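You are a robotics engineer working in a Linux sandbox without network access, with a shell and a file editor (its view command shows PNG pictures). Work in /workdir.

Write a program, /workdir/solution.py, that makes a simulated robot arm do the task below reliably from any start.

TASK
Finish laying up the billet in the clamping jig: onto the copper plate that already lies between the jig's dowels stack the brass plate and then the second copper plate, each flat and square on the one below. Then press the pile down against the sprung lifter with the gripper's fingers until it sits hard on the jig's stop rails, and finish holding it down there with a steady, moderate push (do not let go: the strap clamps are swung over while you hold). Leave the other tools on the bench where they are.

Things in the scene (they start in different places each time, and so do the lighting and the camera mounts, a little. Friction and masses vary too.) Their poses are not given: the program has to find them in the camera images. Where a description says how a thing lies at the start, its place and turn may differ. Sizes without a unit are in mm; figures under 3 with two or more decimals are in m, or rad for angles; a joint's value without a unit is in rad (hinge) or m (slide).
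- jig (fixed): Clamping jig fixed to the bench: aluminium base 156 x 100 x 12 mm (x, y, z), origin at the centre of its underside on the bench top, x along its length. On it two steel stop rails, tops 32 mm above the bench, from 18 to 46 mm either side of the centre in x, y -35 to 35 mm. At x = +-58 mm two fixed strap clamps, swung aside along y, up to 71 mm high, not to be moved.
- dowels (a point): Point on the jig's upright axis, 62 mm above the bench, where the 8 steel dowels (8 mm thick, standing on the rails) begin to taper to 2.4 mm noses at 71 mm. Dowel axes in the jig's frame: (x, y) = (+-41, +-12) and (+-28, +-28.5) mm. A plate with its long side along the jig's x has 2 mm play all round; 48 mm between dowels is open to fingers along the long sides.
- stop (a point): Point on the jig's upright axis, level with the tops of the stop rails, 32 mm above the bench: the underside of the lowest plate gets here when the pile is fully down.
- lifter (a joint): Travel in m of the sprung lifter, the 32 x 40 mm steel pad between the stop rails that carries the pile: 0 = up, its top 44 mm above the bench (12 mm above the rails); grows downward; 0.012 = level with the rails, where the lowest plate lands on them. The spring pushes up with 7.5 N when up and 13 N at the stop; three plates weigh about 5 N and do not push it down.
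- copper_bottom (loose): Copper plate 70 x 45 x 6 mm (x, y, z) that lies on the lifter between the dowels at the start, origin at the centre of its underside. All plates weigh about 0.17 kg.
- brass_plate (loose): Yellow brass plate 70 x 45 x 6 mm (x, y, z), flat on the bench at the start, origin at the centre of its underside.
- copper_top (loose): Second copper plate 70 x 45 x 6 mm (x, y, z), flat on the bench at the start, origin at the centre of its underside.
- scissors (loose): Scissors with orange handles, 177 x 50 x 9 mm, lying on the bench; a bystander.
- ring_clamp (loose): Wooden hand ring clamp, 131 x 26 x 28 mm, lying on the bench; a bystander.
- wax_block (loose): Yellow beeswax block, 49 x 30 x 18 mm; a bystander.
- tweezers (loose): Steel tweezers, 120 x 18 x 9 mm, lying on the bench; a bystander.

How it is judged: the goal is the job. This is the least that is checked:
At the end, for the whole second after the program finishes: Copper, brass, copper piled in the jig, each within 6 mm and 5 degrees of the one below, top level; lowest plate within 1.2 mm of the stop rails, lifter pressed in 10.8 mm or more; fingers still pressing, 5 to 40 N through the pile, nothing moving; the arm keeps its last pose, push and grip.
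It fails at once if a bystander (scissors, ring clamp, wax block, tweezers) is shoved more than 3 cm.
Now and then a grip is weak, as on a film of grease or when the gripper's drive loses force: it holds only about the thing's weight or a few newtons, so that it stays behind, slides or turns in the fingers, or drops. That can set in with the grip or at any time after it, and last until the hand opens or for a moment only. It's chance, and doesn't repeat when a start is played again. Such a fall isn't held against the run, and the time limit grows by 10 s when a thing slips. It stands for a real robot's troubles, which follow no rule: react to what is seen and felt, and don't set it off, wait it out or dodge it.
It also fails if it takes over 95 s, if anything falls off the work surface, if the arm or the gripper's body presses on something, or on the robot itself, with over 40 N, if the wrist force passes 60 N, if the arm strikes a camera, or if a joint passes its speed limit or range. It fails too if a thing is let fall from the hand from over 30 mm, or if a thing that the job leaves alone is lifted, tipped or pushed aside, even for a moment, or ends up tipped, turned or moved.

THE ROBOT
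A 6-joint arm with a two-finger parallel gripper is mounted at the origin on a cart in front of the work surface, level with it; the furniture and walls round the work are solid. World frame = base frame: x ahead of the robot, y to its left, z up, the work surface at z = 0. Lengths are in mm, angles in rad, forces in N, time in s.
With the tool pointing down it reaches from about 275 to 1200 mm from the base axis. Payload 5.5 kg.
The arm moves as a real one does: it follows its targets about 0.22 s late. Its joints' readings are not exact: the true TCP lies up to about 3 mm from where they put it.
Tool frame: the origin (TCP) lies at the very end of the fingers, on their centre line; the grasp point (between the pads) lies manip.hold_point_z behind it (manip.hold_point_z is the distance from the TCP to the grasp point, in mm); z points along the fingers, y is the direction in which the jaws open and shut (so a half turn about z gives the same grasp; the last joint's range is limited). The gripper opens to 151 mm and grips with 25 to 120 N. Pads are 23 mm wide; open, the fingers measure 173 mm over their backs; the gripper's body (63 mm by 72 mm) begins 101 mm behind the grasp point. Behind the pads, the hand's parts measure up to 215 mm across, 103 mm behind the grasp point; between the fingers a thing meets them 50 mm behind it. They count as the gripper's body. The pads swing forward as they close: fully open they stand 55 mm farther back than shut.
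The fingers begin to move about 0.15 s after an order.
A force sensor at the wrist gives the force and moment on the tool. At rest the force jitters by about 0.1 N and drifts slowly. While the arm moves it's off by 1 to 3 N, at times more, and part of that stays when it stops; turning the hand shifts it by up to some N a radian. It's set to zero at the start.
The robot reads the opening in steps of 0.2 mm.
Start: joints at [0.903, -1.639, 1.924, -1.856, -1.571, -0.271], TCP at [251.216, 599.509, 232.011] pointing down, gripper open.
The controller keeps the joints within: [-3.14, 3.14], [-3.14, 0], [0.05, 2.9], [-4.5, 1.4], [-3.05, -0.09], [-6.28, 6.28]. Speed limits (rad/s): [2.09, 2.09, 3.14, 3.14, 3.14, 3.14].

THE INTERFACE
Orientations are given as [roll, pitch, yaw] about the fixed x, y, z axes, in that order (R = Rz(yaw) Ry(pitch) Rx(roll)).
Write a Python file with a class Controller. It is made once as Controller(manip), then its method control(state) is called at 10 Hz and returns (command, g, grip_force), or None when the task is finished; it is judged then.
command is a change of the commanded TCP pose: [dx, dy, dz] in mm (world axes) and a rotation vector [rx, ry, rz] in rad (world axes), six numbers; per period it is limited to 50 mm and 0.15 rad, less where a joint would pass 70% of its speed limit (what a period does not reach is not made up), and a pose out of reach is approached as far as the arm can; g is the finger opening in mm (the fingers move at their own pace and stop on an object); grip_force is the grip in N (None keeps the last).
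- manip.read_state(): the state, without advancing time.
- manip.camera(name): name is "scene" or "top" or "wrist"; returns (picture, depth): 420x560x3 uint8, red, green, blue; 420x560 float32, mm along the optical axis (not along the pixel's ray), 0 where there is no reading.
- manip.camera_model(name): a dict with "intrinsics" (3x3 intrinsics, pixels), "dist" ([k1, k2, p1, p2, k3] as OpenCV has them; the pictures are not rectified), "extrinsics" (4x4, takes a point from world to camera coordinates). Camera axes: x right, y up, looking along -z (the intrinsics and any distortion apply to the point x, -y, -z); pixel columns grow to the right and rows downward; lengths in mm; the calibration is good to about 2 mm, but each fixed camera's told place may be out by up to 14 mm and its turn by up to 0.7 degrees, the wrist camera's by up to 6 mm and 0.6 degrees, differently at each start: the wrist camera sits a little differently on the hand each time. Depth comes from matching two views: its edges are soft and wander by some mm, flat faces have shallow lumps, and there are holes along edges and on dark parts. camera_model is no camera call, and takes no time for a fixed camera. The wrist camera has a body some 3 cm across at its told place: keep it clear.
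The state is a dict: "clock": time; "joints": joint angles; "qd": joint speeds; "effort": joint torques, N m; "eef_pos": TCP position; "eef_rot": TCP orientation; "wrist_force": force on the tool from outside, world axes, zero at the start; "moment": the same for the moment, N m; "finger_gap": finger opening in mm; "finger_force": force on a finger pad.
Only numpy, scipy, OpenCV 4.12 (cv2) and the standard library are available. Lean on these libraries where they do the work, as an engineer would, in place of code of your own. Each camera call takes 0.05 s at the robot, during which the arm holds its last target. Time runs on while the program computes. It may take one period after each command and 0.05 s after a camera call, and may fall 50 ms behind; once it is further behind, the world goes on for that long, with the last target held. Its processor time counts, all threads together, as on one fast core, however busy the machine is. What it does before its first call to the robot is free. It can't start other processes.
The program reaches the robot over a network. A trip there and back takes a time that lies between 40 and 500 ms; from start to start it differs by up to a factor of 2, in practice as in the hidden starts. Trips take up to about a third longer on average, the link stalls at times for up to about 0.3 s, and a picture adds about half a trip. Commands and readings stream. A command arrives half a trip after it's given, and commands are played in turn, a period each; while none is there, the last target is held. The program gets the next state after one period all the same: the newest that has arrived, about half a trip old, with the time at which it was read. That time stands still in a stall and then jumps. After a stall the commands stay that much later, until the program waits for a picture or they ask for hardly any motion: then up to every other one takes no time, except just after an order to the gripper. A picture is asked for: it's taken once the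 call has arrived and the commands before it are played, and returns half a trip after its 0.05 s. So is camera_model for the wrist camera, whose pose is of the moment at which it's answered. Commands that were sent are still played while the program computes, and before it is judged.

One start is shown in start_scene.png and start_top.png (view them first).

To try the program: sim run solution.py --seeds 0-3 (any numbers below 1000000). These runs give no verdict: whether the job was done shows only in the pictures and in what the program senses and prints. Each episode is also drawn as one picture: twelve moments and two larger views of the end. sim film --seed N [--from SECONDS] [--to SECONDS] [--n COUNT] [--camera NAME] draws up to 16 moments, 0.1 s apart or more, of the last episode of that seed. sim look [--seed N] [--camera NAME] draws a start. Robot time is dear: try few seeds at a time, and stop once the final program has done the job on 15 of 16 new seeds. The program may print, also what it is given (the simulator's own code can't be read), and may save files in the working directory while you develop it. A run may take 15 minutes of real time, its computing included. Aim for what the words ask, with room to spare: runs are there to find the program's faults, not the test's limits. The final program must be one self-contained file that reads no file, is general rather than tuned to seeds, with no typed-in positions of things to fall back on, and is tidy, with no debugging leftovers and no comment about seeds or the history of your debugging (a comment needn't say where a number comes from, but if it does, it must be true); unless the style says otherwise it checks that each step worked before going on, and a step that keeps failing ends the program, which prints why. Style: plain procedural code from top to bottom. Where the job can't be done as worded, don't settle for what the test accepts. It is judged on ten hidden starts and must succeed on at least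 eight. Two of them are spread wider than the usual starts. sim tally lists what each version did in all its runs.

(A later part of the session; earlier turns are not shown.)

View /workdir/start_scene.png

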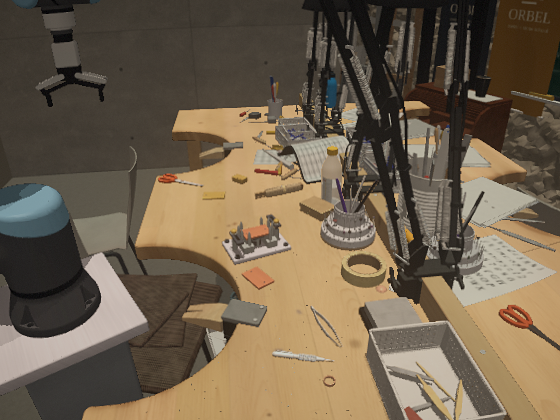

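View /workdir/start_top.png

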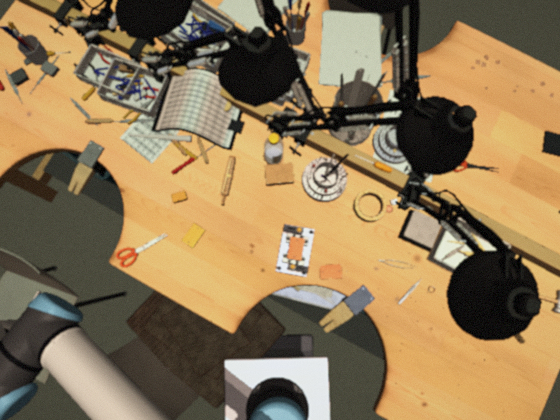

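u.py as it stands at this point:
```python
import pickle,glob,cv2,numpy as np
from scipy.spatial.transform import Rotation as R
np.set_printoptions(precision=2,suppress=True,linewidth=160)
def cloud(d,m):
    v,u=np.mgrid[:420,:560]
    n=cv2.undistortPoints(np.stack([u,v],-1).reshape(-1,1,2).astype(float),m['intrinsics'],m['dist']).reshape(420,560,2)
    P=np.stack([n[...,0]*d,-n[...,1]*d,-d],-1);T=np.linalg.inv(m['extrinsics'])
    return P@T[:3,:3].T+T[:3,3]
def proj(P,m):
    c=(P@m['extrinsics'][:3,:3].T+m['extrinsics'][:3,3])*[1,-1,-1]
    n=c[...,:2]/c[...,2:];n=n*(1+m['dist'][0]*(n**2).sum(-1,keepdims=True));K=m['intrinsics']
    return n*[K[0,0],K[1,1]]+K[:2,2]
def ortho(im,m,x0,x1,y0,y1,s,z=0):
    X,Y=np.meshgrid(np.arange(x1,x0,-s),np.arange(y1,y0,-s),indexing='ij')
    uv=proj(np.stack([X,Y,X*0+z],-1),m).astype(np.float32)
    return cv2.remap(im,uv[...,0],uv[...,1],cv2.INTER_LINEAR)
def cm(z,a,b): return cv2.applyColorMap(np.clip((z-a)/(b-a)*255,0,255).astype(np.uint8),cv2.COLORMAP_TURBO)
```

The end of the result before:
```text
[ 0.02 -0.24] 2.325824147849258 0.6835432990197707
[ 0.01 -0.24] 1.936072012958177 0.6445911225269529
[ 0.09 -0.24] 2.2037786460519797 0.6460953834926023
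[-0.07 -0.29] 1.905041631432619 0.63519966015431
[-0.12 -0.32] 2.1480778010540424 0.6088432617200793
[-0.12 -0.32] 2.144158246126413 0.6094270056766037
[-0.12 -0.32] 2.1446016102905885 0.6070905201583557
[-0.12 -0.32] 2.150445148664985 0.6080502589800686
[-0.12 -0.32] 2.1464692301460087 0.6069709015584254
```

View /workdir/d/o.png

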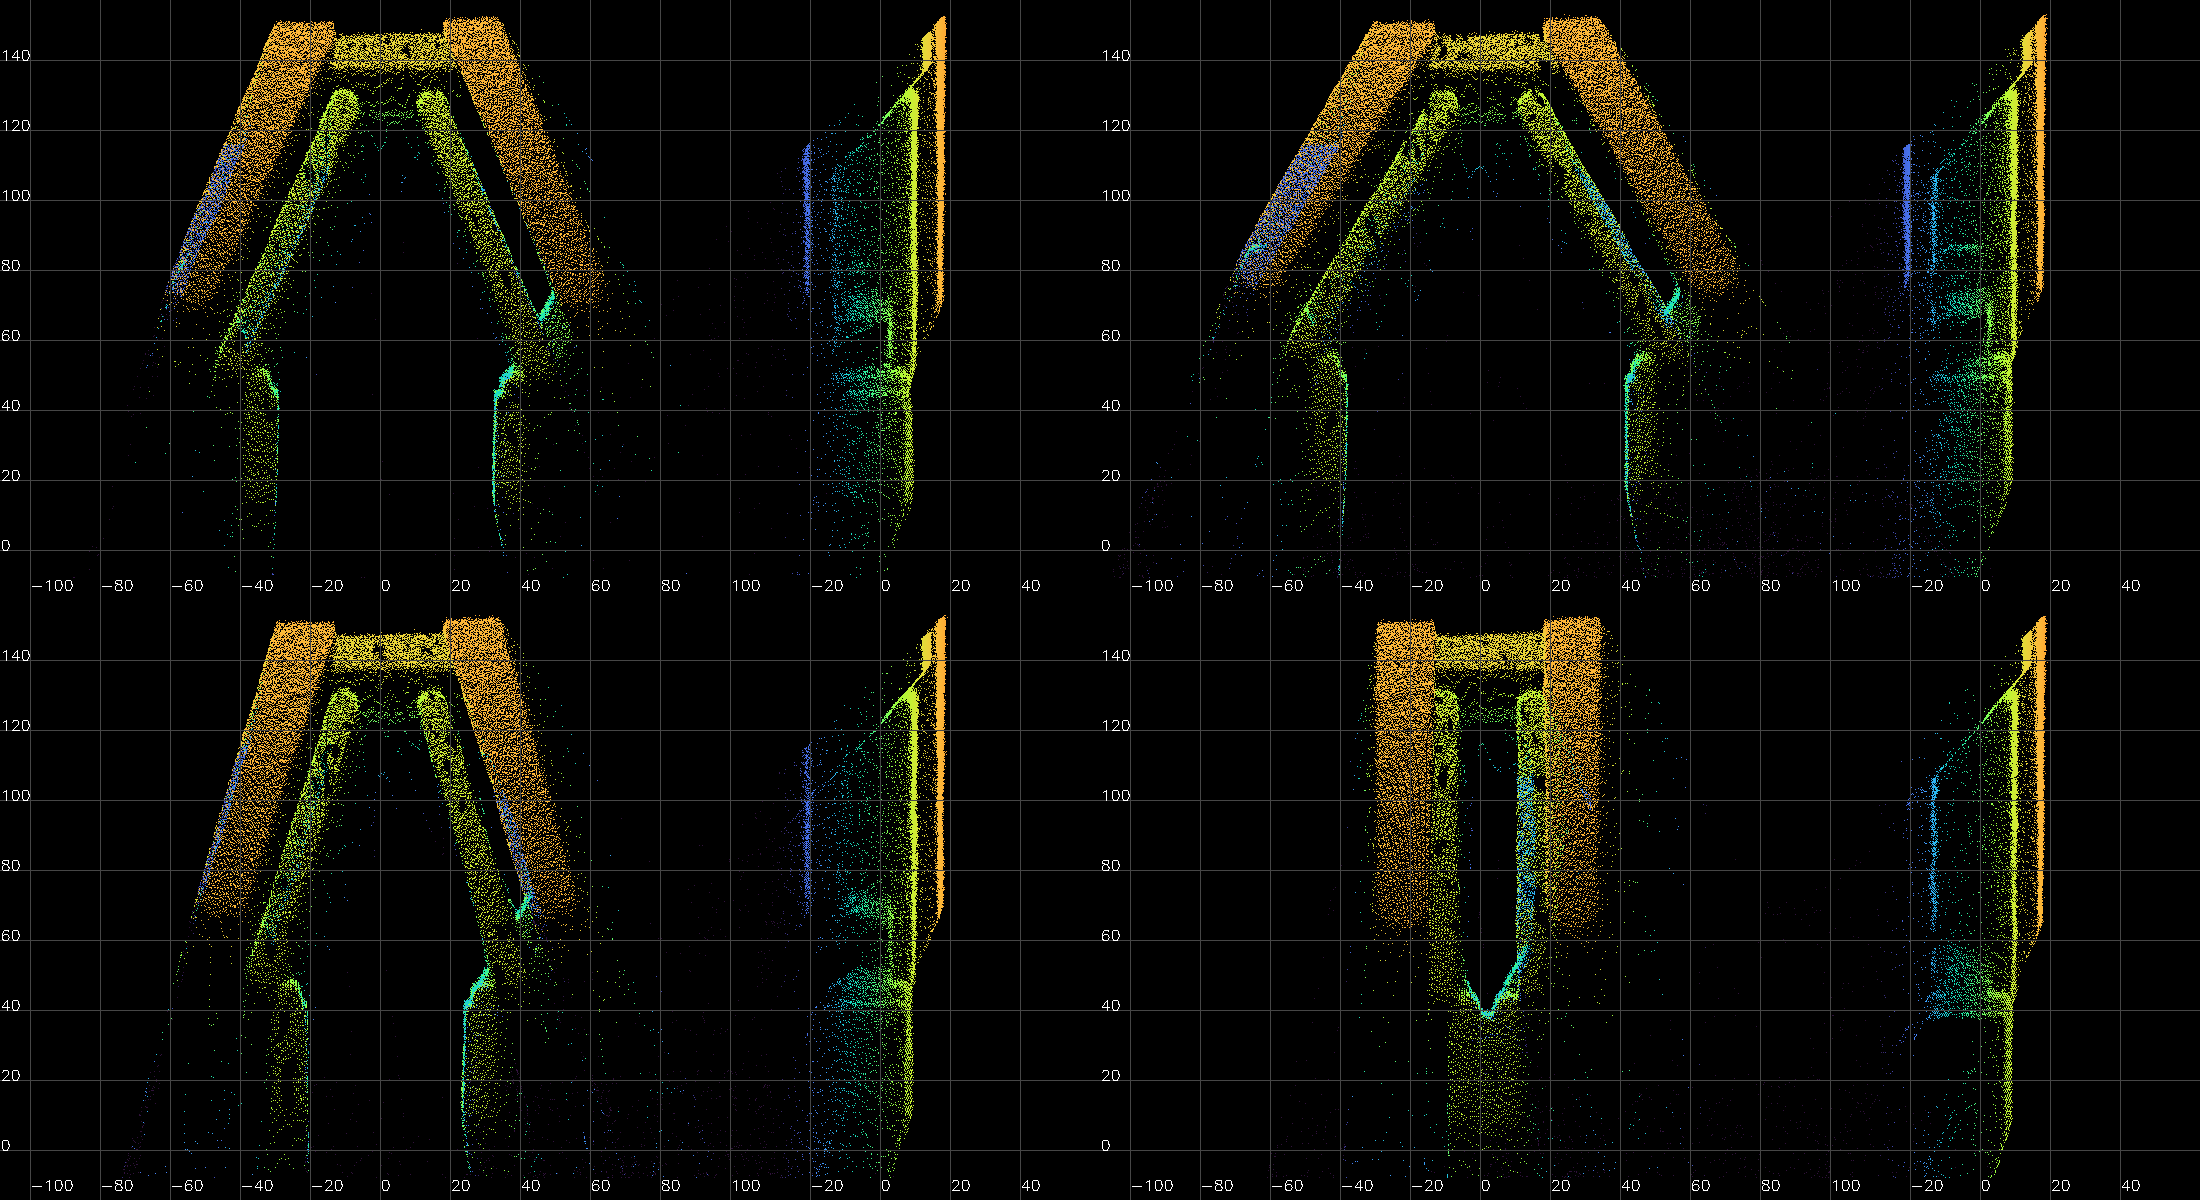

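```bash
cd /workdir; cat > solution.py <<'E'
"""Lay brass and copper on the plate in the clamping jig, then hold the pile down on the stops.

The top camera gives rough places; the wrist camera's depth gives exact ones.  Every step that
takes robot time is a generator that yields one command a period.  Lengths in mm, forces in N.
A pose is a 4x4 matrix; a plate's pose is at the centre of its top face, x along its length.
"""
from itertools import product
from types import SimpleNamespace

import cv2
import numpy as np
from scipy.optimize import least_squares
from scipy.spatial.transform import Rotation

PERIOD = 0.1

PLATE = np.array([70.0, 45.0])
THICKNESS = 6.0
JIG_BASE = np.array([156.0, 100.0])
BASE_TOP = 12.0
FIRST_PLATE_TOP = 50.0
JIG_TOP = 71.0
LIFTER_TRAVEL = 12.0

PAD_WIDTH = 23.0
PAD_THICKNESS = 11.0
FINGER_LINK = 80.0      # the pads swing on links of this length
GRIP_FORCE = 40.0
BITE = 4.8              # how far the fingertips reach down a plate's edge

LOOK_GAP = 100.0        # finger opening that leaves the wrist camera a clear view
LOOK_HEIGHT = 120.0
CARRY_HEIGHT = 86.0
HOLD_FORCE = 20.0
ARM_STIFFNESS = 45.0    # N per mm commanded into a rigid stop
TRIES = 6

MAP_CELL = 3.0          # bench map made from the top camera
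MAP_X = np.arange(230.0, 860.0, MAP_CELL)
MAP_Y = np.arange(-480.0, 620.0, MAP_CELL)

UP = np.array([0.0, 0.0, 1.0])
POINT_DOWN = Rotation.from_euler("x", np.pi)


class Failed(Exception):
    """A step that did not work and cannot be put right."""


# ---------------------------------------------------------------- geometry

def make_pose(rotation, position):
    pose = np.eye(4)
    pose[:3, :3], pose[:3, 3] = rotation, position
    return pose


def flat_pose(xy, z, yaw):
    return make_pose(Rotation.from_euler("z", yaw).as_matrix(), [xy[0], xy[1], z])


def shifted(pose, offset):
    return make_pose(pose[:3, :3], pose[:3, 3] + offset)


def at_height(pose, z):
    return shifted(pose, UP * (z - pose[2, 3]))


def transform(pose, points):
    return points @ pose[:3, :3].T + pose[:3, 3]


def yaw_of(pose):
    return np.arctan2(pose[1, 0], pose[0, 0])


def tilt_of(pose):
    """Angle in degrees between the pose's z axis and the vertical, either way up."""
    return np.degrees(np.arccos(min(1.0, abs(pose[2, 2]))))


def hand_down(xy, z, yaw):
    """Hand pointing down along yaw or its reverse, whichever has the camera nearer the base."""
    if np.cos(yaw) * xy[0] + np.sin(yaw) * xy[1] > 0:
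        yaw += np.pi
    return make_pose((Rotation.from_euler("z", yaw) * POINT_DOWN).as_matrix(), [xy[0], xy[1], z])


def swing(gap):
    """How far the fingertips stand behind the TCP at this opening."""
    return FINGER_LINK - np.sqrt(FINGER_LINK ** 2 - (gap / 2) ** 2)


def plate_corners(plate):
    corners = product((-PLATE[0] / 2, PLATE[0] / 2), (-PLATE[1] / 2, PLATE[1] / 2), (0, -THICKNESS))
    return transform(plate, np.array(list(corners)))


def fit_plane(points):
    """Pose of the best plane through the points, its z axis upward."""
    centre = points.mean(axis=0)
    axes = np.linalg.eigh(np.cov(points.T))[1]
    normal = axes[:, 0] * np.sign(axes[2, 0])
    return make_pose(np.column_stack([axes[:, 2], np.cross(normal, axes[:, 2]), normal]), centre)


def above(plane, points):
    return (points - plane[:3, 3]) @ plane[:3, 2]


def fit_bench(points):
    """The bench: the commonest level near z = 0."""
    points = points[::4, ::4].reshape(-1, 3)
    points = points[np.abs(points[:, 2]) < 40]
    if len(points) < 500:
        raise Failed("the camera does not see the bench")
    plane = flat_pose((0, 0), np.median(points[:, 2]), 0.0)
    for band in (12.0, 6.0, 4.0, 2.5, 2.0):
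        plane = fit_plane(points[np.abs(above(plane, points)) < band])
    return plane


def fit_rectangle(outline, size, guess):
    """Fit (x, y, yaw) of a rectangle to outline points; also gives the share that lies on it."""
    def misfit(p):
        c, s = np.cos(p[2]), np.sin(p[2])
        local = (outline - p[:2]) @ np.array([[c, -s], [s, c]])
        return np.append((np.abs(local) - size / 2).max(axis=1) - p[3], 2.0 * p[3])

    fit = least_squares(misfit, [*guess, 0.0], loss="cauchy", f_scale=0.8,
                        x_scale=[1, 1, 0.02, 1], max_nfev=30)
    return fit.x[:3], np.mean(np.abs(fit.fun) < 1.8)


# ---------------------------------------------------------------- seeing

def pixel_rays(model, shape):
    """Each pixel's ray in camera axes, scaled to a depth of one."""
    rows, cols = np.indices(shape, dtype=np.float32)
    flat = cv2.undistortPoints(np.dstack([cols, rows]).reshape(-1, 1, 2),
                               model["intrinsics"], model["dist"]).reshape(*shape, 2)
    return np.dstack([flat[..., 0], -flat[..., 1], -np.ones(shape)])


def fill_holes(depth):
    """Smooth the depth and give each hole the depth of the nearest thing round it."""
    depth = np.where(depth > 0, depth, np.float32(1e4))
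    depth = np.where(depth < 1e4, depth, cv2.erode(depth, np.ones((3, 3))))
    depth = np.where(depth < 1e4, depth, cv2.erode(depth, np.ones((9, 9))))
    return cv2.medianBlur(depth, 3)


def tint(picture, is_bench):
    """Log red/green and log green/blue of each pixel, less those of the bench."""
    logs = np.log(picture.astype(np.float32) + 5)
    ratios = logs[..., :2] - logs[..., 1:]
    return ratios - np.median(ratios[is_bench][::7], axis=0)


def metal_of(red, yellow):
    return "copper" if red > 0.5 * yellow else "brass"


def box_template(boxes, radius, yaw):
    """Map-scale image of centred boxes (half length, half width, value) turned by yaw."""
    x, y = np.mgrid[-radius:radius + 1, -radius:radius + 1] * MAP_CELL
    along, across = x * np.cos(yaw) + y * np.sin(yaw), y * np.cos(yaw) - x * np.sin(yaw)
    image = np.zeros(x.shape, np.float32)
    for half_length, half_width, value in boxes:
        image[(np.abs(along) < half_length) & (np.abs(across) < half_width)] = value
    return cv2.GaussianBlur(image, (0, 0), 1.0)


def match_boxes(image, boxes, radius):
    """Best correlation with the boxes in each map cell, and the yaw that gives it."""
    yaws = np.radians(np.arange(0, 180, 7.5))
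    padded = np.pad(image.astype(np.float32), radius)
    scores = np.array([cv2.matchTemplate(padded, box_template(boxes, radius, yaw),
                                         cv2.TM_CCOEFF_NORMED) for yaw in yaws])
    return scores.max(axis=0), yaws[scores.argmax(axis=0)]


def survey(manip):
    """Rough poses of the jig and the loose plates, and a clear spot, from the top camera."""
    picture, depth = manip.camera("top")
    model = manip.camera_model("top")
    points = transform(np.linalg.inv(model["extrinsics"]),
                       pixel_rays(model, depth.shape) * fill_holes(depth)[..., None])
    bench = fit_bench(points)

    grid = np.dstack(np.meshgrid(MAP_X, MAP_Y, indexing="ij"))
    seen = transform(model["extrinsics"], np.insert(grid, 2, bench[2, 3] + 15, axis=2)) * [1, -1, -1]
    pixels = cv2.projectPoints(seen.reshape(-1, 3), np.zeros(3), np.zeros(3), model["intrinsics"],
                               model["dist"])[0].reshape(grid.shape).astype(np.float32)
    height = cv2.remap(above(bench, points).astype(np.float32), pixels, None, cv2.INTER_LINEAR,
                       borderValue=-100)
    height = cv2.GaussianBlur(height.clip(-100, 100), (0, 0), 1.0)
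    colour = tint(cv2.remap(picture, pixels, None, cv2.INTER_LINEAR), np.abs(height) < 4)
    warmth = colour.sum(axis=2)

    jig_boxes = [(*JIG_BASE / 2, BASE_TOP), (46, 35, 32), (*PLATE / 2, FIRST_PLATE_TOP)]
    shape_score, yaws = match_boxes(height.clip(0, FIRST_PLATE_TOP), jig_boxes, 32)
    colour_score, _ = match_boxes(warmth.clip(-0.4, 0.2), [(*JIG_BASE / 2, -2), (*PLATE / 2, 1)], 32)
    cell = np.unravel_index((shape_score + colour_score).argmax(), height.shape)
    if shape_score[cell] < 0.4:
        raise Failed("the top camera does not see the jig")
    jig = flat_pose(grid[cell], 0.0, yaws[cell])
    from_jig = np.linalg.norm(grid - jig[:2, 3], axis=2)

    on_bench = (height > -12) & (height < 20)
    score, yaws = match_boxes(np.where(on_bench, warmth.clip(-0.05, 0.3), 0), [(*PLATE / 2, 1)], 17)
    score[~on_bench | (from_jig < 55) | (cv2.blur(warmth, (9, 9)) < 0.08)] = 0
    plates = {}
    while score.max() > 0.55 and len(plates) < 2:
        i, j = cell = np.unravel_index(score.argmax(), score.shape)
        middle = colour[max(i - 4, 0):i + 5, max(j - 4, 0):j + 5].mean(axis=(0, 1))
        plates.setdefault(metal_of(*middle), flat_pose(grid[cell], THICKNESS, yaws[cell]))
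        score[np.linalg.norm(grid - grid[cell], axis=2) < 45] = 0

    bare = (np.abs(height) < 9) & (np.abs(cv2.blur(warmth, (3, 3))) < 0.13)
    room = cv2.distanceTransform(np.pad(bare, 1).astype(np.uint8), cv2.DIST_L2, 5)[1:-1, 1:-1]
    merit = np.minimum(room * MAP_CELL, 85) - 0.08 * from_jig
    merit[np.linalg.norm(grid, axis=2) < 380] = -np.inf
    clear_spot = grid[np.unravel_index(merit.argmax(), merit.shape)]
    return SimpleNamespace(jig=jig, plates=plates, clear_spot=clear_spot)


def make_view(robot, picture, depth, hand):
    """A wrist picture as world points, with the bench plane and the colours."""
    camera = hand @ robot.mount
    depth = fill_holes(depth)
    points = transform(camera, robot.rays * depth[..., None])
    bench = fit_bench(points)
    height = above(bench, points).astype(np.float32)
    return SimpleNamespace(hand=hand, eye=camera[:3, 3], depth=depth, points=points, bench=bench,
                           height=height, colour=tint(picture, np.abs(height) < 2))


def on_plane(view, points, plane, level):
    """Slide points along their sight lines to a level of the plane; gives plane x and y."""
    into_plane = np.linalg.inv(plane)
    eye, points = transform(into_plane, view.eye), transform(into_plane, points)
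    return eye[:2] + (points - eye)[:, :2] * ((level - eye[2]) / (points[:, 2] - eye[2]))[:, None]


def border_of(mask):
    mask = mask.astype(np.uint8)
    return cv2.morphologyEx(mask, cv2.MORPH_GRADIENT, cv2.getStructuringElement(cv2.MORPH_CROSS, (3, 3))) > 0


def fit_plate(view, patch, window):
    """Pose of the plate whose top face holds this flat patch, or None if it is no plate."""
    points = view.points[window]
    plane = fit_plane(points[patch])
    level = above(plane, points).astype(np.float32)
    lowest, highest = cv2.erode(level, np.ones((9, 9))), cv2.dilate(level, np.ones((9, 9)))
    near = cv2.dilate(patch.astype(np.uint8), np.ones((25, 25))) > 0

    # A soft edge lies halfway down its step.  Edges of things in front of the plate do not count.
    face = level > np.minimum(lowest / 2, -2.5)
    edge = border_of(face) & near & (np.abs(highest) < 2.0) & (lowest < -3.5)
    if edge.sum() < 150:
        return None
    outline = on_plane(view, points[edge], plane, np.maximum(lowest[edge] / 4, -THICKNESS / 2))
    centre, sides, angle = cv2.minAreaRect(outline.astype(np.float32))
    angle = np.radians(angle if sides[0] > sides[1] else angle + 90)
    if max(sides) < PLATE[0] - 12 or min(sides) < PLATE[1] - 8:
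        return None
    (x, y, yaw), share = fit_rectangle(outline, PLATE, (*centre, angle))
    return plane @ flat_pose((x, y), 0.0, yaw) if share > 0.7 else None


def find_plates(view):
    """All plates in a wrist view, lying, leaning or held, as (metal, pose)."""
    bend = cv2.GaussianBlur(view.depth, (0, 0), 1.3) - cv2.GaussianBlur(view.depth, (0, 0), 3.0)
    flat = (cv2.dilate(np.abs(bend), np.ones((3, 3))) < 0.5) & (view.height > 3)
    flat &= cv2.blur(view.colour.sum(axis=2), (5, 5)) > -0.1
    count, labels, stats, _ = cv2.connectedComponentsWithStats(flat.astype(np.uint8), connectivity=4)
    plates = []
    for label in range(1, count):
        left, top, width, rows, area = stats[label]
        if 500 < area < 15000:
            window = np.s_[max(top - 20, 0):top + rows + 20, max(left - 20, 0):left + width + 20]
            patch = labels[window] == label
            pose = fit_plate(view, patch, window)
            if pose is not None:
                plates.append((metal_of(*np.median(view.colour[window][patch], axis=0)), pose))
    return plates


def find_jig(view, rough):
    """Pose of the jig, raised to the top of its first plate: from the outline of its base."""
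    inside = [pose for _, pose in find_plates(view)
              if abs(above(view.bench, pose[:3, 3]) - FIRST_PLATE_TOP) < 4
              and np.linalg.norm(pose[:2, 3] - rough[:2, 3]) < 60]
    if not inside:
        return None
    first = inside[0]
    plane = make_pose(view.bench[:3, :3], first[:3, 3] - view.bench[:3, 2] * above(view.bench, first[:3, 3]))
    edge = (border_of(view.height > BASE_TOP / 2) & (cv2.erode(view.height, np.ones((9, 9))) > -3)
            & (np.abs(cv2.dilate(view.height, np.ones((9, 9))) - BASE_TOP) < 2.5))
    outline = on_plane(view, view.points[edge], plane, 0.75 * BASE_TOP)
    outline = outline[np.linalg.norm(outline, axis=1) < np.linalg.norm(JIG_BASE) / 2 + 6]
    if len(outline) < 300:
        return None
    (x, y, yaw), share = fit_rectangle(outline, JIG_BASE, (0, 0, yaw_of(np.linalg.inv(plane) @ first)))
    if share < 0.6 or np.hypot(x, y) > 5:
        return None
    base = plane @ flat_pose((x, y), 0.0, yaw)
    return flat_pose(base[:2, 3], first[2, 3], yaw_of(base))


def solid_points(view):
    """The view's points without the streaks that soft depth edges leave in mid-air."""
    spread = cv2.morphologyEx(view.depth, cv2.MORPH_GRADIENT, np.ones((3, 3)))
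    return view.points[spread < 8]


def pad_offset(view, gap):
    """Where the camera sees the middle between the pads, in tool x and y; ideally nought."""
    x, y, z = transform(np.linalg.inv(view.hand), solid_points(view)).T
    pads = (np.abs(z + swing(gap) + 26) < 10) & (np.abs(np.abs(y) - gap / 2) < 22) & (np.abs(x) < 22)
    if min((pads & (y > 0)).sum(), (pads & (y < 0)).sum()) < 30:
        raise Failed("the wrist camera does not see the pads")
    fronts = []
    for pad in (pads & (y > 0), pads & (y < 0)):
        front = pad & (x > np.percentile(x[pad], 90) - 1.5)
        fronts.append((np.median(x[front]) - PAD_WIDTH / 2, np.percentile(y[front], [5, 95]).mean()))
    return np.append(np.mean(fronts, axis=0), 0.0)


# ---------------------------------------------------------------- moving

def hand_pose(robot):
    return make_pose(Rotation.from_euler("xyz", robot.state["eef_rot"]).as_matrix(), robot.state["eef_pos"])


def pose_to_vector(pose):
    """Position, lean and yaw.  Yaw runs from 0 to 2 pi, so the wrist never winds up."""
    lean = Rotation.align_vectors([pose[:3, 2]], [-UP])[0]
    yaw = yaw_of(lean.inv().as_matrix() @ pose[:3, :3]) % (2 * np.pi)
    return np.concatenate([pose[:3, 3], lean.as_rotvec(), [yaw]])


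def vector_to_pose(vector):
    rotation = Rotation.from_rotvec(vector[3:6]) * Rotation.from_euler("z", vector[6]) * POINT_DOWN
    return make_pose(rotation.as_matrix(), vector[:3])


def pose_change(start, end):
    turn = Rotation.from_matrix(end[:3, :3] @ start[:3, :3].T).as_rotvec()
    return np.concatenate([end[:3, 3] - start[:3, 3], turn])


def move(robot, goal, speed=350.0, stop=None, eased=True):
    """Go straight to the goal at this top speed.  False if stop() ended the move early."""
    start = pose_to_vector(robot.target)
    change = pose_to_vector(goal) - start
    distance, angle = np.linalg.norm(change[:3]), np.linalg.norm(change[3:])
    seconds = max(distance / speed, angle / 1.35)
    if eased:
        seconds = max(1.5 * seconds, np.sqrt(6 * distance / 1200))
    shares = np.linspace(0, 1, int(seconds / PERIOD) + 2)[1:]
    for share in shares ** 2 * (3 - 2 * shares) if eased else shares:
        if stop is not None and stop():
            return False
        previous, robot.target = robot.target, vector_to_pose(start + share * change)
        yield pose_change(previous, robot.target)
    return True


def wait(robot, seconds, until=None):
    """Hold still for this long by the robot's clock.  True if until() came about first."""
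    end = robot.state["clock"] + seconds
    while robot.state["clock"] < end:
        if until is not None and until():
            return True
        yield np.zeros(6)
    return False


def settle(robot):
    """Wait for the arm to reach its target, making up any motion the controller left out."""
    def arrived():
        error = pose_change(hand_pose(robot), robot.target)
        return np.linalg.norm(error[:3]) < 0.25 and np.linalg.norm(error[3:]) < 0.002

    for _ in range(3):
        if (yield from wait(robot, 2.5, arrived)):
            return
        if np.linalg.norm(robot.state["wrist_force"]) > 10:
            raise Failed("the arm is blocked on its way")
        goal, robot.target = robot.target, hand_pose(robot)
        yield from move(robot, goal, speed=100.0)
    raise Failed("the arm cannot reach its target")


def set_fingers(robot, gap):
    robot.gap = gap
    if not (yield from wait(robot, 3.0, lambda: abs(robot.state["finger_gap"] - gap) < 1.0)):
        raise Failed(f"the fingers do not go to {gap:.0f} mm")


def force_above(robot, limit):
    """A test for the wrist force having changed by more than the limit from now."""
    zero = np.array(robot.state["wrist_force"])
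    return lambda: np.linalg.norm(robot.state["wrist_force"] - zero) > limit


def look(robot):
    yield from settle(robot)
    picture, depth = robot.manip.camera("wrist")
    return make_view(robot, picture, depth, robot.target)


def rise(robot, stop=None):
    """Straight up to the height at which the hand and a plate clear the jig."""
    z = max(robot.target[2, 3], robot.bench_z + CARRY_HEIGHT)
    return (yield from move(robot, at_height(robot.target, z), stop=stop))


def look_at(robot, pose, height=LOOK_HEIGHT):
    yield from rise(robot)
    robot.gap = LOOK_GAP
    yield from move(robot, hand_down(pose[:2, 3], robot.bench_z + height, yaw_of(pose)))
    yield from set_fingers(robot, LOOK_GAP)
    return (yield from look(robot))


# ---------------------------------------------------------------- calibrating

def calibrate_camera(robot):
    """Correct the wrist camera's mount: its tilt from the bench, its place from the pads."""
    yield from set_fingers(robot, LOOK_GAP)
    yield from settle(robot)
    picture, depth = robot.manip.camera("wrist")
    model = robot.manip.camera_model("wrist")
    hand = robot.target
    robot.rays = pixel_rays(model, depth.shape)
    robot.mount = np.linalg.inv(model["extrinsics"] @ hand)

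    normal = make_view(robot, picture, depth, hand).bench[:3, 2]
    level = Rotation.align_vectors([UP @ hand[:3, :3]], [normal @ hand[:3, :3]])[0]
    robot.mount[:3, :3] = level.as_matrix() @ robot.mount[:3, :3]
    robot.mount[:3, 3] -= pad_offset(make_view(robot, picture, depth, hand), LOOK_GAP)
    return make_view(robot, picture, depth, hand)


def locate_jig(robot, rough):
    robot.gap = LOOK_GAP
    yield from move(robot, hand_down(rough[:2, 3], LOOK_HEIGHT + 20, yaw_of(rough)), speed=450.0)
    view = yield from calibrate_camera(robot)
    for height in (LOOK_HEIGHT, LOOK_HEIGHT + 40, None):
        jig = find_jig(view, rough)
        if jig is not None:
            return jig
        if height is not None:
            view = yield from look_at(robot, rough, height)
    raise Failed("the wrist camera does not find the jig with its first plate")


def touch_first_plate(robot, jig):
    """TCP height at which shut fingers meet the first plate; its spring makes the touch soft."""
    over = hand_down(jig[:2, 3], jig[2, 3], yaw_of(jig))
    robot.gap = 0.0
    yield from move(robot, shifted(over, UP * 35))
    yield from set_fingers(robot, 0.0)
    start = jig[2, 3] + 8
    for _ in range(3):
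        yield from move(robot, at_height(over, start), speed=100.0)
        yield from settle(robot)
        touching, heights = force_above(robot, 3.0), [start]

        def felt():
            heights.append(robot.state["eef_pos"][2])
            return touching()

        if (yield from move(robot, shifted(over, -UP * 9), speed=5.0, stop=felt, eased=False)):
            if not (yield from wait(robot, 1.0, felt)):
                raise Failed("the fingers do not feel the first plate")
        if heights[-2] - heights[-1] < 0.9:
            return (heights[-2] + heights[-1]) / 2
        start = heights[-2] + 2.5       # a stall in the readings blurred the touch
    raise Failed("the touch on the first plate cannot be timed")


# ---------------------------------------------------------------- handling a plate

def is_seated(plate, jig, layer):
    """Whether a plate lies flat between the dowels as this layer (0 is the first plate)."""
    local = np.linalg.inv(jig) @ plate
    return (np.abs(local[:2, 3]).max() < 3.5 and abs(local[2, 3] - layer * THICKNESS) < 1.8
            and tilt_of(local) < 2.5 and abs(np.sin(yaw_of(local))) < 0.1)


def pick_out(view, metal, jig, layer):
    """The plate of this metal in the view, leaving out the layers already laid."""
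    for seen, plate in find_plates(view):
        if seen == metal and not any(is_seated(plate, jig, below) for below in range(layer)):
            return plate
    return None


def locate_plate(robot, metal, rough, jig, layer):
    """Look where the plate should be, then more widely, and at last with the top camera."""
    turned = rough @ flat_pose((0, 0), 0.0, np.pi / 2)
    for place, height in ((rough, LOOK_HEIGHT), (turned, LOOK_HEIGHT + 40), (jig, LOOK_HEIGHT + 40), (None, LOOK_HEIGHT)):
        if place is None:
            yield from move(robot, robot.home)
            yield from settle(robot)
            place = survey(robot.manip).plates.get(metal)
            if place is None:
                break
        view = yield from look_at(robot, place, height)
        plate = pick_out(view, metal, jig, layer)
        if plate is not None and np.linalg.norm(plate[:2, 3] - place[:2, 3]) > 45:
            closer = yield from look_at(robot, plate)
            again = pick_out(closer, metal, jig, layer)
            if again is not None:
                return again, closer
        if plate is not None:
            return plate, view
    raise Failed(f"the {metal} plate is nowhere to be seen")


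def count_in_the_way(points, hand, width, gap):
    """How many points the fingers, knuckles and body would meet on their way in and closing."""
    x, y, z = transform(np.linalg.inv(hand), points).T
    x, y, back = np.abs(x), np.abs(y), -z - swing(gap)
    pads = ((x < PAD_WIDTH / 2 + 2) & (y > width / 2) & (y < gap / 2 + PAD_THICKNESS + 2)
            & (back > 0.5 + swing(width) - swing(gap)))
    knuckles = (x < 15) & (y < gap / 2 + 24) & (back > 36)
    links = (x < 26) & (y < gap / 2 + 36) & (back > 54)
    body = (x < 45) & (y < 50) & (back > 110)
    return np.count_nonzero(pads | knuckles | links | body)


def plan_grasp(view, plate):
    """The best free grasp: across the width and central if it can be, else off-centre or by the ends."""
    points = solid_points(view)
    points = points[np.linalg.norm(points[:, :2] - plate[:2, 3], axis=1) < 170]
    in_hand, in_plate = (transform(np.linalg.inv(pose), points) for pose in (view.hand, plate))
    own_hand = (in_hand[:, 2] < 5) & (np.abs(in_hand[:, 0]) < 40)
    own_plate = (np.abs(in_plate[:, :2]) < PLATE / 2 + 2.5).all(axis=1) & (in_plate[:, 2] < 2.5)
    points = points[~own_hand & ~own_plate]

    if tilt_of(plate) < 2.0:
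        plate = flat_pose(plate[:2, 3], plate[2, 3], yaw_of(plate))
    options = []
    for across, bite, shift, margin, upright in product(
            (1, 0), (BITE, 3.2), (0, 7, -7, 14, -14, 22, -22), (12, 6), (False, True)):
        jaw, sideways = plate[:3, across], plate[:3, 1 - across]
        approach = -plate[:3, 2]
        if upright:
            approach = jaw * jaw[2] - UP
            approach /= np.linalg.norm(approach)
        if approach[2] > -0.75 or abs(shift) > PLATE[1 - across] / 2 - 10:
            continue
        if np.cross(jaw, approach)[:2] @ plate[:2, 3] > 0:
            jaw = -jaw
        width = PLATE[across]
        hand = make_pose(np.column_stack([np.cross(jaw, approach), jaw, approach]),
                         plate[:3, 3] + shift * sideways + approach * (bite + swing(width)))
        cost = 30 * (1 - across) + 8 * (BITE - bite) + abs(shift) - 0.5 * margin + 15 * upright
        options.append((cost, SimpleNamespace(hand=hand, width=width, gap=width + margin)))
    for _, grasp in sorted(options, key=lambda option: option[0]):
        if count_in_the_way(points, grasp.hand, grasp.width, grasp.gap) < 12:
            return grasp
    return None


def is_gripping(robot, width):
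    return abs(robot.state["finger_gap"] - width) < 3.0


def pick_up(robot, grasp):
    """Grip the plate and lift it.  True if it is still between the fingers."""
    back = -grasp.hand[:3, 2]
    robot.gap = grasp.gap
    over = shifted(grasp.hand, back * max(30.0, (robot.bench_z + CARRY_HEIGHT - grasp.hand[2, 3]) / back[2]))
    yield from move(robot, over)
    yield from set_fingers(robot, grasp.gap)
    yield from move(robot, shifted(grasp.hand, back * 9), speed=160.0, stop=force_above(robot, 10.0))
    yield from settle(robot)
    bumped = force_above(robot, 6.0)
    reached = yield from move(robot, grasp.hand, speed=14.0, stop=bumped, eased=False)
    if reached and not (yield from wait(robot, 0.4, bumped)):
        robot.gap = grasp.width - 10
        yield from wait(robot, 1.5, lambda: is_gripping(robot, grasp.width) and robot.state["finger_force"] > 20)
        yield from wait(robot, 0.2)
    yield from move(robot, shifted(robot.target, back * 12), speed=60.0)
    yield from move(robot, over, speed=200.0)
    return is_gripping(robot, grasp.width)


def plate_in_hand(robot, width):
    """Pose of the held plate in the tool frame, x as near the tool's as can be; None if unseen."""
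    view = yield from look(robot)
    for _, plate in find_plates(view):
        held = np.linalg.inv(view.hand) @ plate
        if np.linalg.norm(held[:3, 3]) < 35 and is_gripping(robot, width):
            return held if held[0, 0] > 0 else held @ flat_pose((0, 0), 0.0, np.pi)
    return None


def fits_the_jig(held):
    """Whether the plate is held squarely enough for the fingers to pass between the dowels."""
    return (held is not None and tilt_of(held) < 6 and abs(held[1, 0]) < 0.1 and abs(held[0, 3]) < 9
            and -held[2, 3] - swing(PLATE[1]) < THICKNESS + 0.5)


def let_go(robot, width):
    yield from set_fingers(robot, width + 10)
    yield from move(robot, shifted(robot.target, UP * 10), speed=60.0)


def put_down(robot, held, width, spot):
    """Lay a badly held plate on the clear spot, to be gripped afresh.  Gives its rough pose."""
    def dropped():
        return not is_gripping(robot, width)

    hand = hand_down(spot, 0.0, yaw_of(robot.target))
    if held is None:
        clearance = PLATE[0] / 2
    else:
        if tilt_of(held) < 35:
            level = Rotation.align_vectors([UP], [(hand @ held)[:3, 2]])[0]
            hand[:3, :3] = level.as_matrix() @ hand[:3, :3]
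        reach = width / 2 + PAD_THICKNESS
        tips = product((-PAD_WIDTH / 2, PAD_WIDTH / 2), (-reach, reach), [-swing(width)])
        clearance = -transform(hand, np.vstack([plate_corners(held), list(tips)]))[:, 2].min()
    high = robot.bench_z + CARRY_HEIGHT + max(clearance, 0.0)
    if ((yield from move(robot, at_height(robot.target, max(high, robot.target[2, 3])), stop=dropped))
            and (yield from move(robot, at_height(hand, high), stop=dropped))):
        view = yield from look(robot)
        bench_z = hand[2, 3] - above(view.bench, hand[:3, 3])
        if held is None:
            clearance = 4.0
            yield from move(robot, at_height(hand, bench_z + PLATE[0] / 2 + 10), speed=120.0)
        else:
            yield from move(robot, at_height(hand, bench_z + clearance + 12), speed=160.0)
        yield from settle(robot)
        yield from move(robot, at_height(hand, bench_z + clearance + 1.5), speed=14.0,
                        stop=force_above(robot, 5.0), eased=False)
        yield from wait(robot, 0.3)
    rough = hand_pose(robot)
    yield from let_go(robot, width)
    return rough


def lay_in_jig(robot, held, jig, layer, spot):
    """Carry the held plate over the jig, aim it and lower it onto the pile.  Gives its rough pose."""
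    width = PLATE[1]

    def dropped():
        return not is_gripping(robot, width)

    seat = flat_pose(jig[:2, 3], jig[2, 3] + layer * THICKNESS, yaw_of(hand_down(jig[:2, 3], 0.0, yaw_of(jig))))
    hover = CARRY_HEIGHT - FIRST_PLATE_TOP - layer * THICKNESS + THICKNESS / 2
    if not (yield from move(robot, shifted(seat @ np.linalg.inv(held), UP * hover), stop=dropped)):
        return hand_pose(robot)
    held = yield from plate_in_hand(robot, width)
    if dropped():
        return jig
    if not fits_the_jig(held):
        return (yield from put_down(robot, held, width, spot))

    hand = seat @ np.linalg.inv(held)
    entry = JIG_TOP + 3 - FIRST_PLATE_TOP - (layer - 1) * THICKNESS
    yield from move(robot, shifted(hand, UP * entry), speed=60.0, stop=dropped)
    yield from settle(robot)
    caught = force_above(robot, 7.0)
    yield from move(robot, shifted(hand, -UP * 0.4), speed=12.0, stop=lambda: caught() or dropped(), eased=False)
    yield from wait(robot, 0.4, caught)
    if not dropped() and robot.state["eef_pos"][2] > hand[2, 3] + 3.5 and caught():
        print("the plate caught on the dowels")
        yield from rise(robot)
        held = yield from plate_in_hand(robot, width)
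        return jig if dropped() else (yield from put_down(robot, held, width, spot))
    yield from let_go(robot, width)
    return jig


def add_layer(robot, metal, layer, scene, jig):
    """Fetch a plate and lay it on the pile, starting over from wherever it is after a mishap."""
    rough = scene.plates[metal]
    for attempt in range(TRIES + 1):
        plate, view = yield from locate_plate(robot, metal, rough, jig, layer)
        if is_seated(plate, jig, layer):
            print(f"the {metal} plate lies on the pile")
            return
        if attempt == TRIES:
            break
        grasp = plan_grasp(view, plate)
        if grasp is None:
            raise Failed(f"there is no room for the fingers round the {metal} plate")
        rough, held = plate, None
        if (yield from pick_up(robot, grasp)):
            held = yield from plate_in_hand(robot, grasp.width)
        if not is_gripping(robot, grasp.width):
            print(f"the {metal} plate did not come with the hand")
        elif fits_the_jig(held):
            rough = yield from lay_in_jig(robot, held, jig, layer, scene.clear_spot)
        else:
            print(f"the {metal} plate is not held squarely: putting it down to grip it again")
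            rough = yield from put_down(robot, held, grasp.width, scene.clear_spot)
    raise Failed(f"the {metal} plate is not on the pile after {TRIES} tries")


# ---------------------------------------------------------------- pressing

def press_pile(robot, jig):
    """Push the pile onto the stop rails with shut fingers and leave the arm pushing."""
    stop = hand_down(jig[:2, 3], jig[2, 3] + 2 * THICKNESS - LIFTER_TRAVEL, yaw_of(jig))
    robot.gap = 0.0
    yield from move(robot, shifted(stop, UP * 35))
    yield from set_fingers(robot, 0.0)
    yield from move(robot, shifted(stop, UP * (LIFTER_TRAVEL + 4)), speed=80.0)
    yield from settle(robot)
    yield from wait(robot, 0.3)
    zero = robot.state["wrist_force"][2]

    def push():
        return robot.state["wrist_force"][2] - zero

    yield from move(robot, shifted(stop, UP * 5), speed=10.0, stop=lambda: push() > 14, eased=False)
    yield from move(robot, shifted(stop, UP * 0.8), speed=4.0, stop=lambda: push() > 14, eased=False)

    # The rails are rigid and the readings late, so each small step is left to take effect.
    steady = 0
    for _ in range(20):
        yield from wait(robot, 0.8)
        short = robot.state["eef_pos"][2] - stop[2, 3]
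        if short < -3.0:
            raise Failed("the pile gives way below the level of the stop rails")
        if abs(push() - HOLD_FORCE) > 3.0:
            steady = 0
            step = np.clip((push() - HOLD_FORCE) / ARM_STIFFNESS, -0.35, 1.0)
            yield from move(robot, shifted(robot.target, UP * step), eased=False)
        elif short > 1.2:
            raise Failed(f"the pile jams {short:.1f} mm above the stop rails")
        elif steady:
            print(f"holding the pile on the stop rails with {push():.1f} N")
            return
        else:
            steady += 1
    raise Failed("the push on the pile does not settle")


# ---------------------------------------------------------------- the job

def lay_up_billet(robot):
    robot.home = robot.target = hand_pose(robot)
    for _ in range(3):
        scene = survey(robot.manip)
        if len(scene.plates) == 2:
            break
    else:
        raise Failed("the top camera does not see both loose plates")

    jig = yield from locate_jig(robot, scene.jig)
    correction = (yield from touch_first_plate(robot, jig)) - jig[2, 3]
    robot.mount[2, 3] -= correction
    jig = shifted(jig, UP * correction)
    robot.bench_z = jig[2, 3] - FIRST_PLATE_TOP

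    yield from add_layer(robot, "brass", 1, scene, jig)
    yield from add_layer(robot, "copper", 2, scene, jig)
    yield from press_pile(robot, jig)


class Controller:
    def __init__(self, manip):
        self.robot = SimpleNamespace(manip=manip, state=None, gap=LOOK_GAP, bench_z=0.0)
        self.job = lay_up_billet(self.robot)

    def control(self, state):
        self.robot.state = state
        try:
            return next(self.job), self.robot.gap, GRIP_FORCE
        except StopIteration:
            return None
        except Failed as reason:
            print(f"stopped: {reason}")
            return None
E
cat > t1.py <<'E'
from u import *
import solution as S,time
class M:
    def __init__(s,o): s.o=o
    def camera(s,n): return s.o[n][0]
    def camera_model(s,n): return s.o[n][1]
mo=S.metal_of
def f(r,y): print('   tint %.2f %.2f'%(r,y),end='');return mo(r,y)
S.metal_of=f
for fn in sorted(glob.glob('d/p*.pkl')):
    t=time.process_time();s=S.survey(M(pickle.load(open(fn,'rb'))))
    print('\n%.2f'%(time.process_time()-t),s.jig[:2,3],np.degrees(S.yaw_of(s.jig)).round(),{k:(v[:2,3],np.degrees(S.yaw_of(v)).round()) for k,v in s.plates.items()},s.clear_spot)
log,shots=pickle.load(open(glob.glob('d/e*.pkl')[0],'rb'))
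for (im,d),m,st in shots[:6]:
    r=S.SimpleNamespace(state=st);h=S.hand_pose(r);r.rays=S.pixel_rays(m,d.shape);r.mount=np.linalg.inv(m['extrinsics']@h)
    t=time.process_time();v=S.make_view(r,im,d,h);pl=S.find_plates(v);t=time.process_time()-t
    print('\n',t,r.mount[:3,3],S.pad_offset(v,st['finger_gap']))
    for k,p in pl: print(k,p[:3,3],np.degrees(S.yaw_of(p))%180,S.tilt_of(p))
    j=S.find_jig(v,S.flat_pose((540,-80),0,0))
    if j is not None: print('jig',j[:3,3],np.degrees(S.yaw_of(j))%180)
E
python3 t1.py
```

```text
   tint 0.30 0.04   tint -0.00 0.36
0.24 [557. -87.] 165.0 {'copper': (array([608., 123.]), np.float64(15.0)), 'brass': (array([ 488., -237.]), np.float64(82.0))} [488. 108.]
   tint 0.04 0.38   tint 0.28 0.03
0.20 [554.   0.] 0.0 {'brass': (array([ 566., -198.]), np.float64(75.0)), 'copper': (array([446., 237.]), np.float64(90.0))} [566. 141.]
   tint 0.33 0.05   tint 0.10 0.33
0.22 [473. -54.] 22.0 {'copper': (array([ 572., -153.]), np.float64(75.0)), 'brass': (array([386., 234.]), np.float64(38.0))} [ 464. -213.]
   tint -0.01 0.38   tint 0.39 0.03
0.23 [509.  57.] 165.0 {'brass': (array([ 485., -123.]), np.float64(30.0)), 'copper': (array([572., 177.]), np.float64(75.0))} [440. 210.]
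   tint -0.08 0.38   tint 0.24 0.09
0.21 [551. -60.] 172.0 {'brass': (array([ 557., -198.]), np.float64(165.0)), 'copper': (array([572., 168.]), np.float64(172.0))} [ 437. -216.]
   tint -0.04 0.36   tint 0.16 0.09
0.21 [569.  27.] 0.0 {'brass': (array([ 425., -249.]), np.float64(158.0)), 'copper': (array([413., 222.]), np.float64(150.0))} [ 569. -111.]
   tint 0.26 0.08   tint -0.02 0.43
0.21 [512. -66.] 165.0 {'copper': (array([ 401., -213.]), np.float64(120.0)), 'brass': (array([461., 216.]), np.float64(105.0))} [ 515. -210.]
   tint 0.36 0.07   tint -0.16 0.39
0.21 [617. 120.] 172.0 {'copper': (array([ 485., -150.]), np.float64(60.0)), 'brass': (array([452., 105.]), np.float64(120.0))} [593. -18.]
   tint 0.02 0.49   tint 0.34 0.04   tint 0.34 0.05   tint 0.01 0.00   tint 0.03 -0.01
 0.09364085900000019 [  96.29  -15.66 -223.73] [-3.07  1.66  0.  ]
brass [ 490.08 -238.95    9.12] 81.3486922169086 0.16172148024744645
copper [557.92 -82.57  52.36] 160.73152153064356 0.5524406056477884
copper [609.8  126.11   7.44] 12.745789161227208 0.887439100222192
copper [739.06 -27.52  29.82] 92.75431165898794 0.5587440533306559
copper [ 769.18 -289.74   68.44] 58.844170666809916 0.6089803862593642
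   tint 0.02 0.49   tint 0.34 0.04   tint 0.34 0.05   tint 0.01 0.00   tint 0.03 -0.01jig [556.56 -83.42  52.36] 160.12668511655858
   tint 0.01 0.49   tint 0.33 0.01   tint 0.34 0.05
 0.039643388 [  96.29  -15.67 -223.74] [-3.07  1.23  0.  ]
brass [ 490.24 -238.55    8.67] 81.3991791685699 0.2860242943078712
copper [556.89 -82.11  52.03] 159.64182863761377 0.10428855155451155
copper [609.49 126.53   7.06] 13.406788029667979 0.3534498846656091
   tint 0.01 0.49   tint 0.33 0.01   tint 0.34 0.05jig [556.25 -82.96  52.03] 160.27380115319053
   tint 0.04 0.39
 0.03918352799999969 [  96.28  -15.66 -223.74] [-2.84  1.51  0.  ]
brass [ 491.16 -239.67    8.44] 81.16369413880136 0.21715075961916405
   tint 0.04 0.39   tint 0.34 0.05   tint 0.02 -0.00
 0.0537529189999999 [  96.28  -15.67 -223.73] [-3.07  1.37  0.  ]
copper [607.66 127.83   7.85] 12.519424483432488 0.5529907937141304
copper [738.7  -24.72  30.05] 93.30809893452489 0.24495274250329396
   tint 0.34 0.05   tint 0.02 -0.00
 0.02535673100000002 [  96.29  -15.66 -223.74] [-3.09  1.37  0.  ]

 0.061656981999999694 [  96.29  -15.66 -223.74] [-2.94  1.44  0.  ]
```

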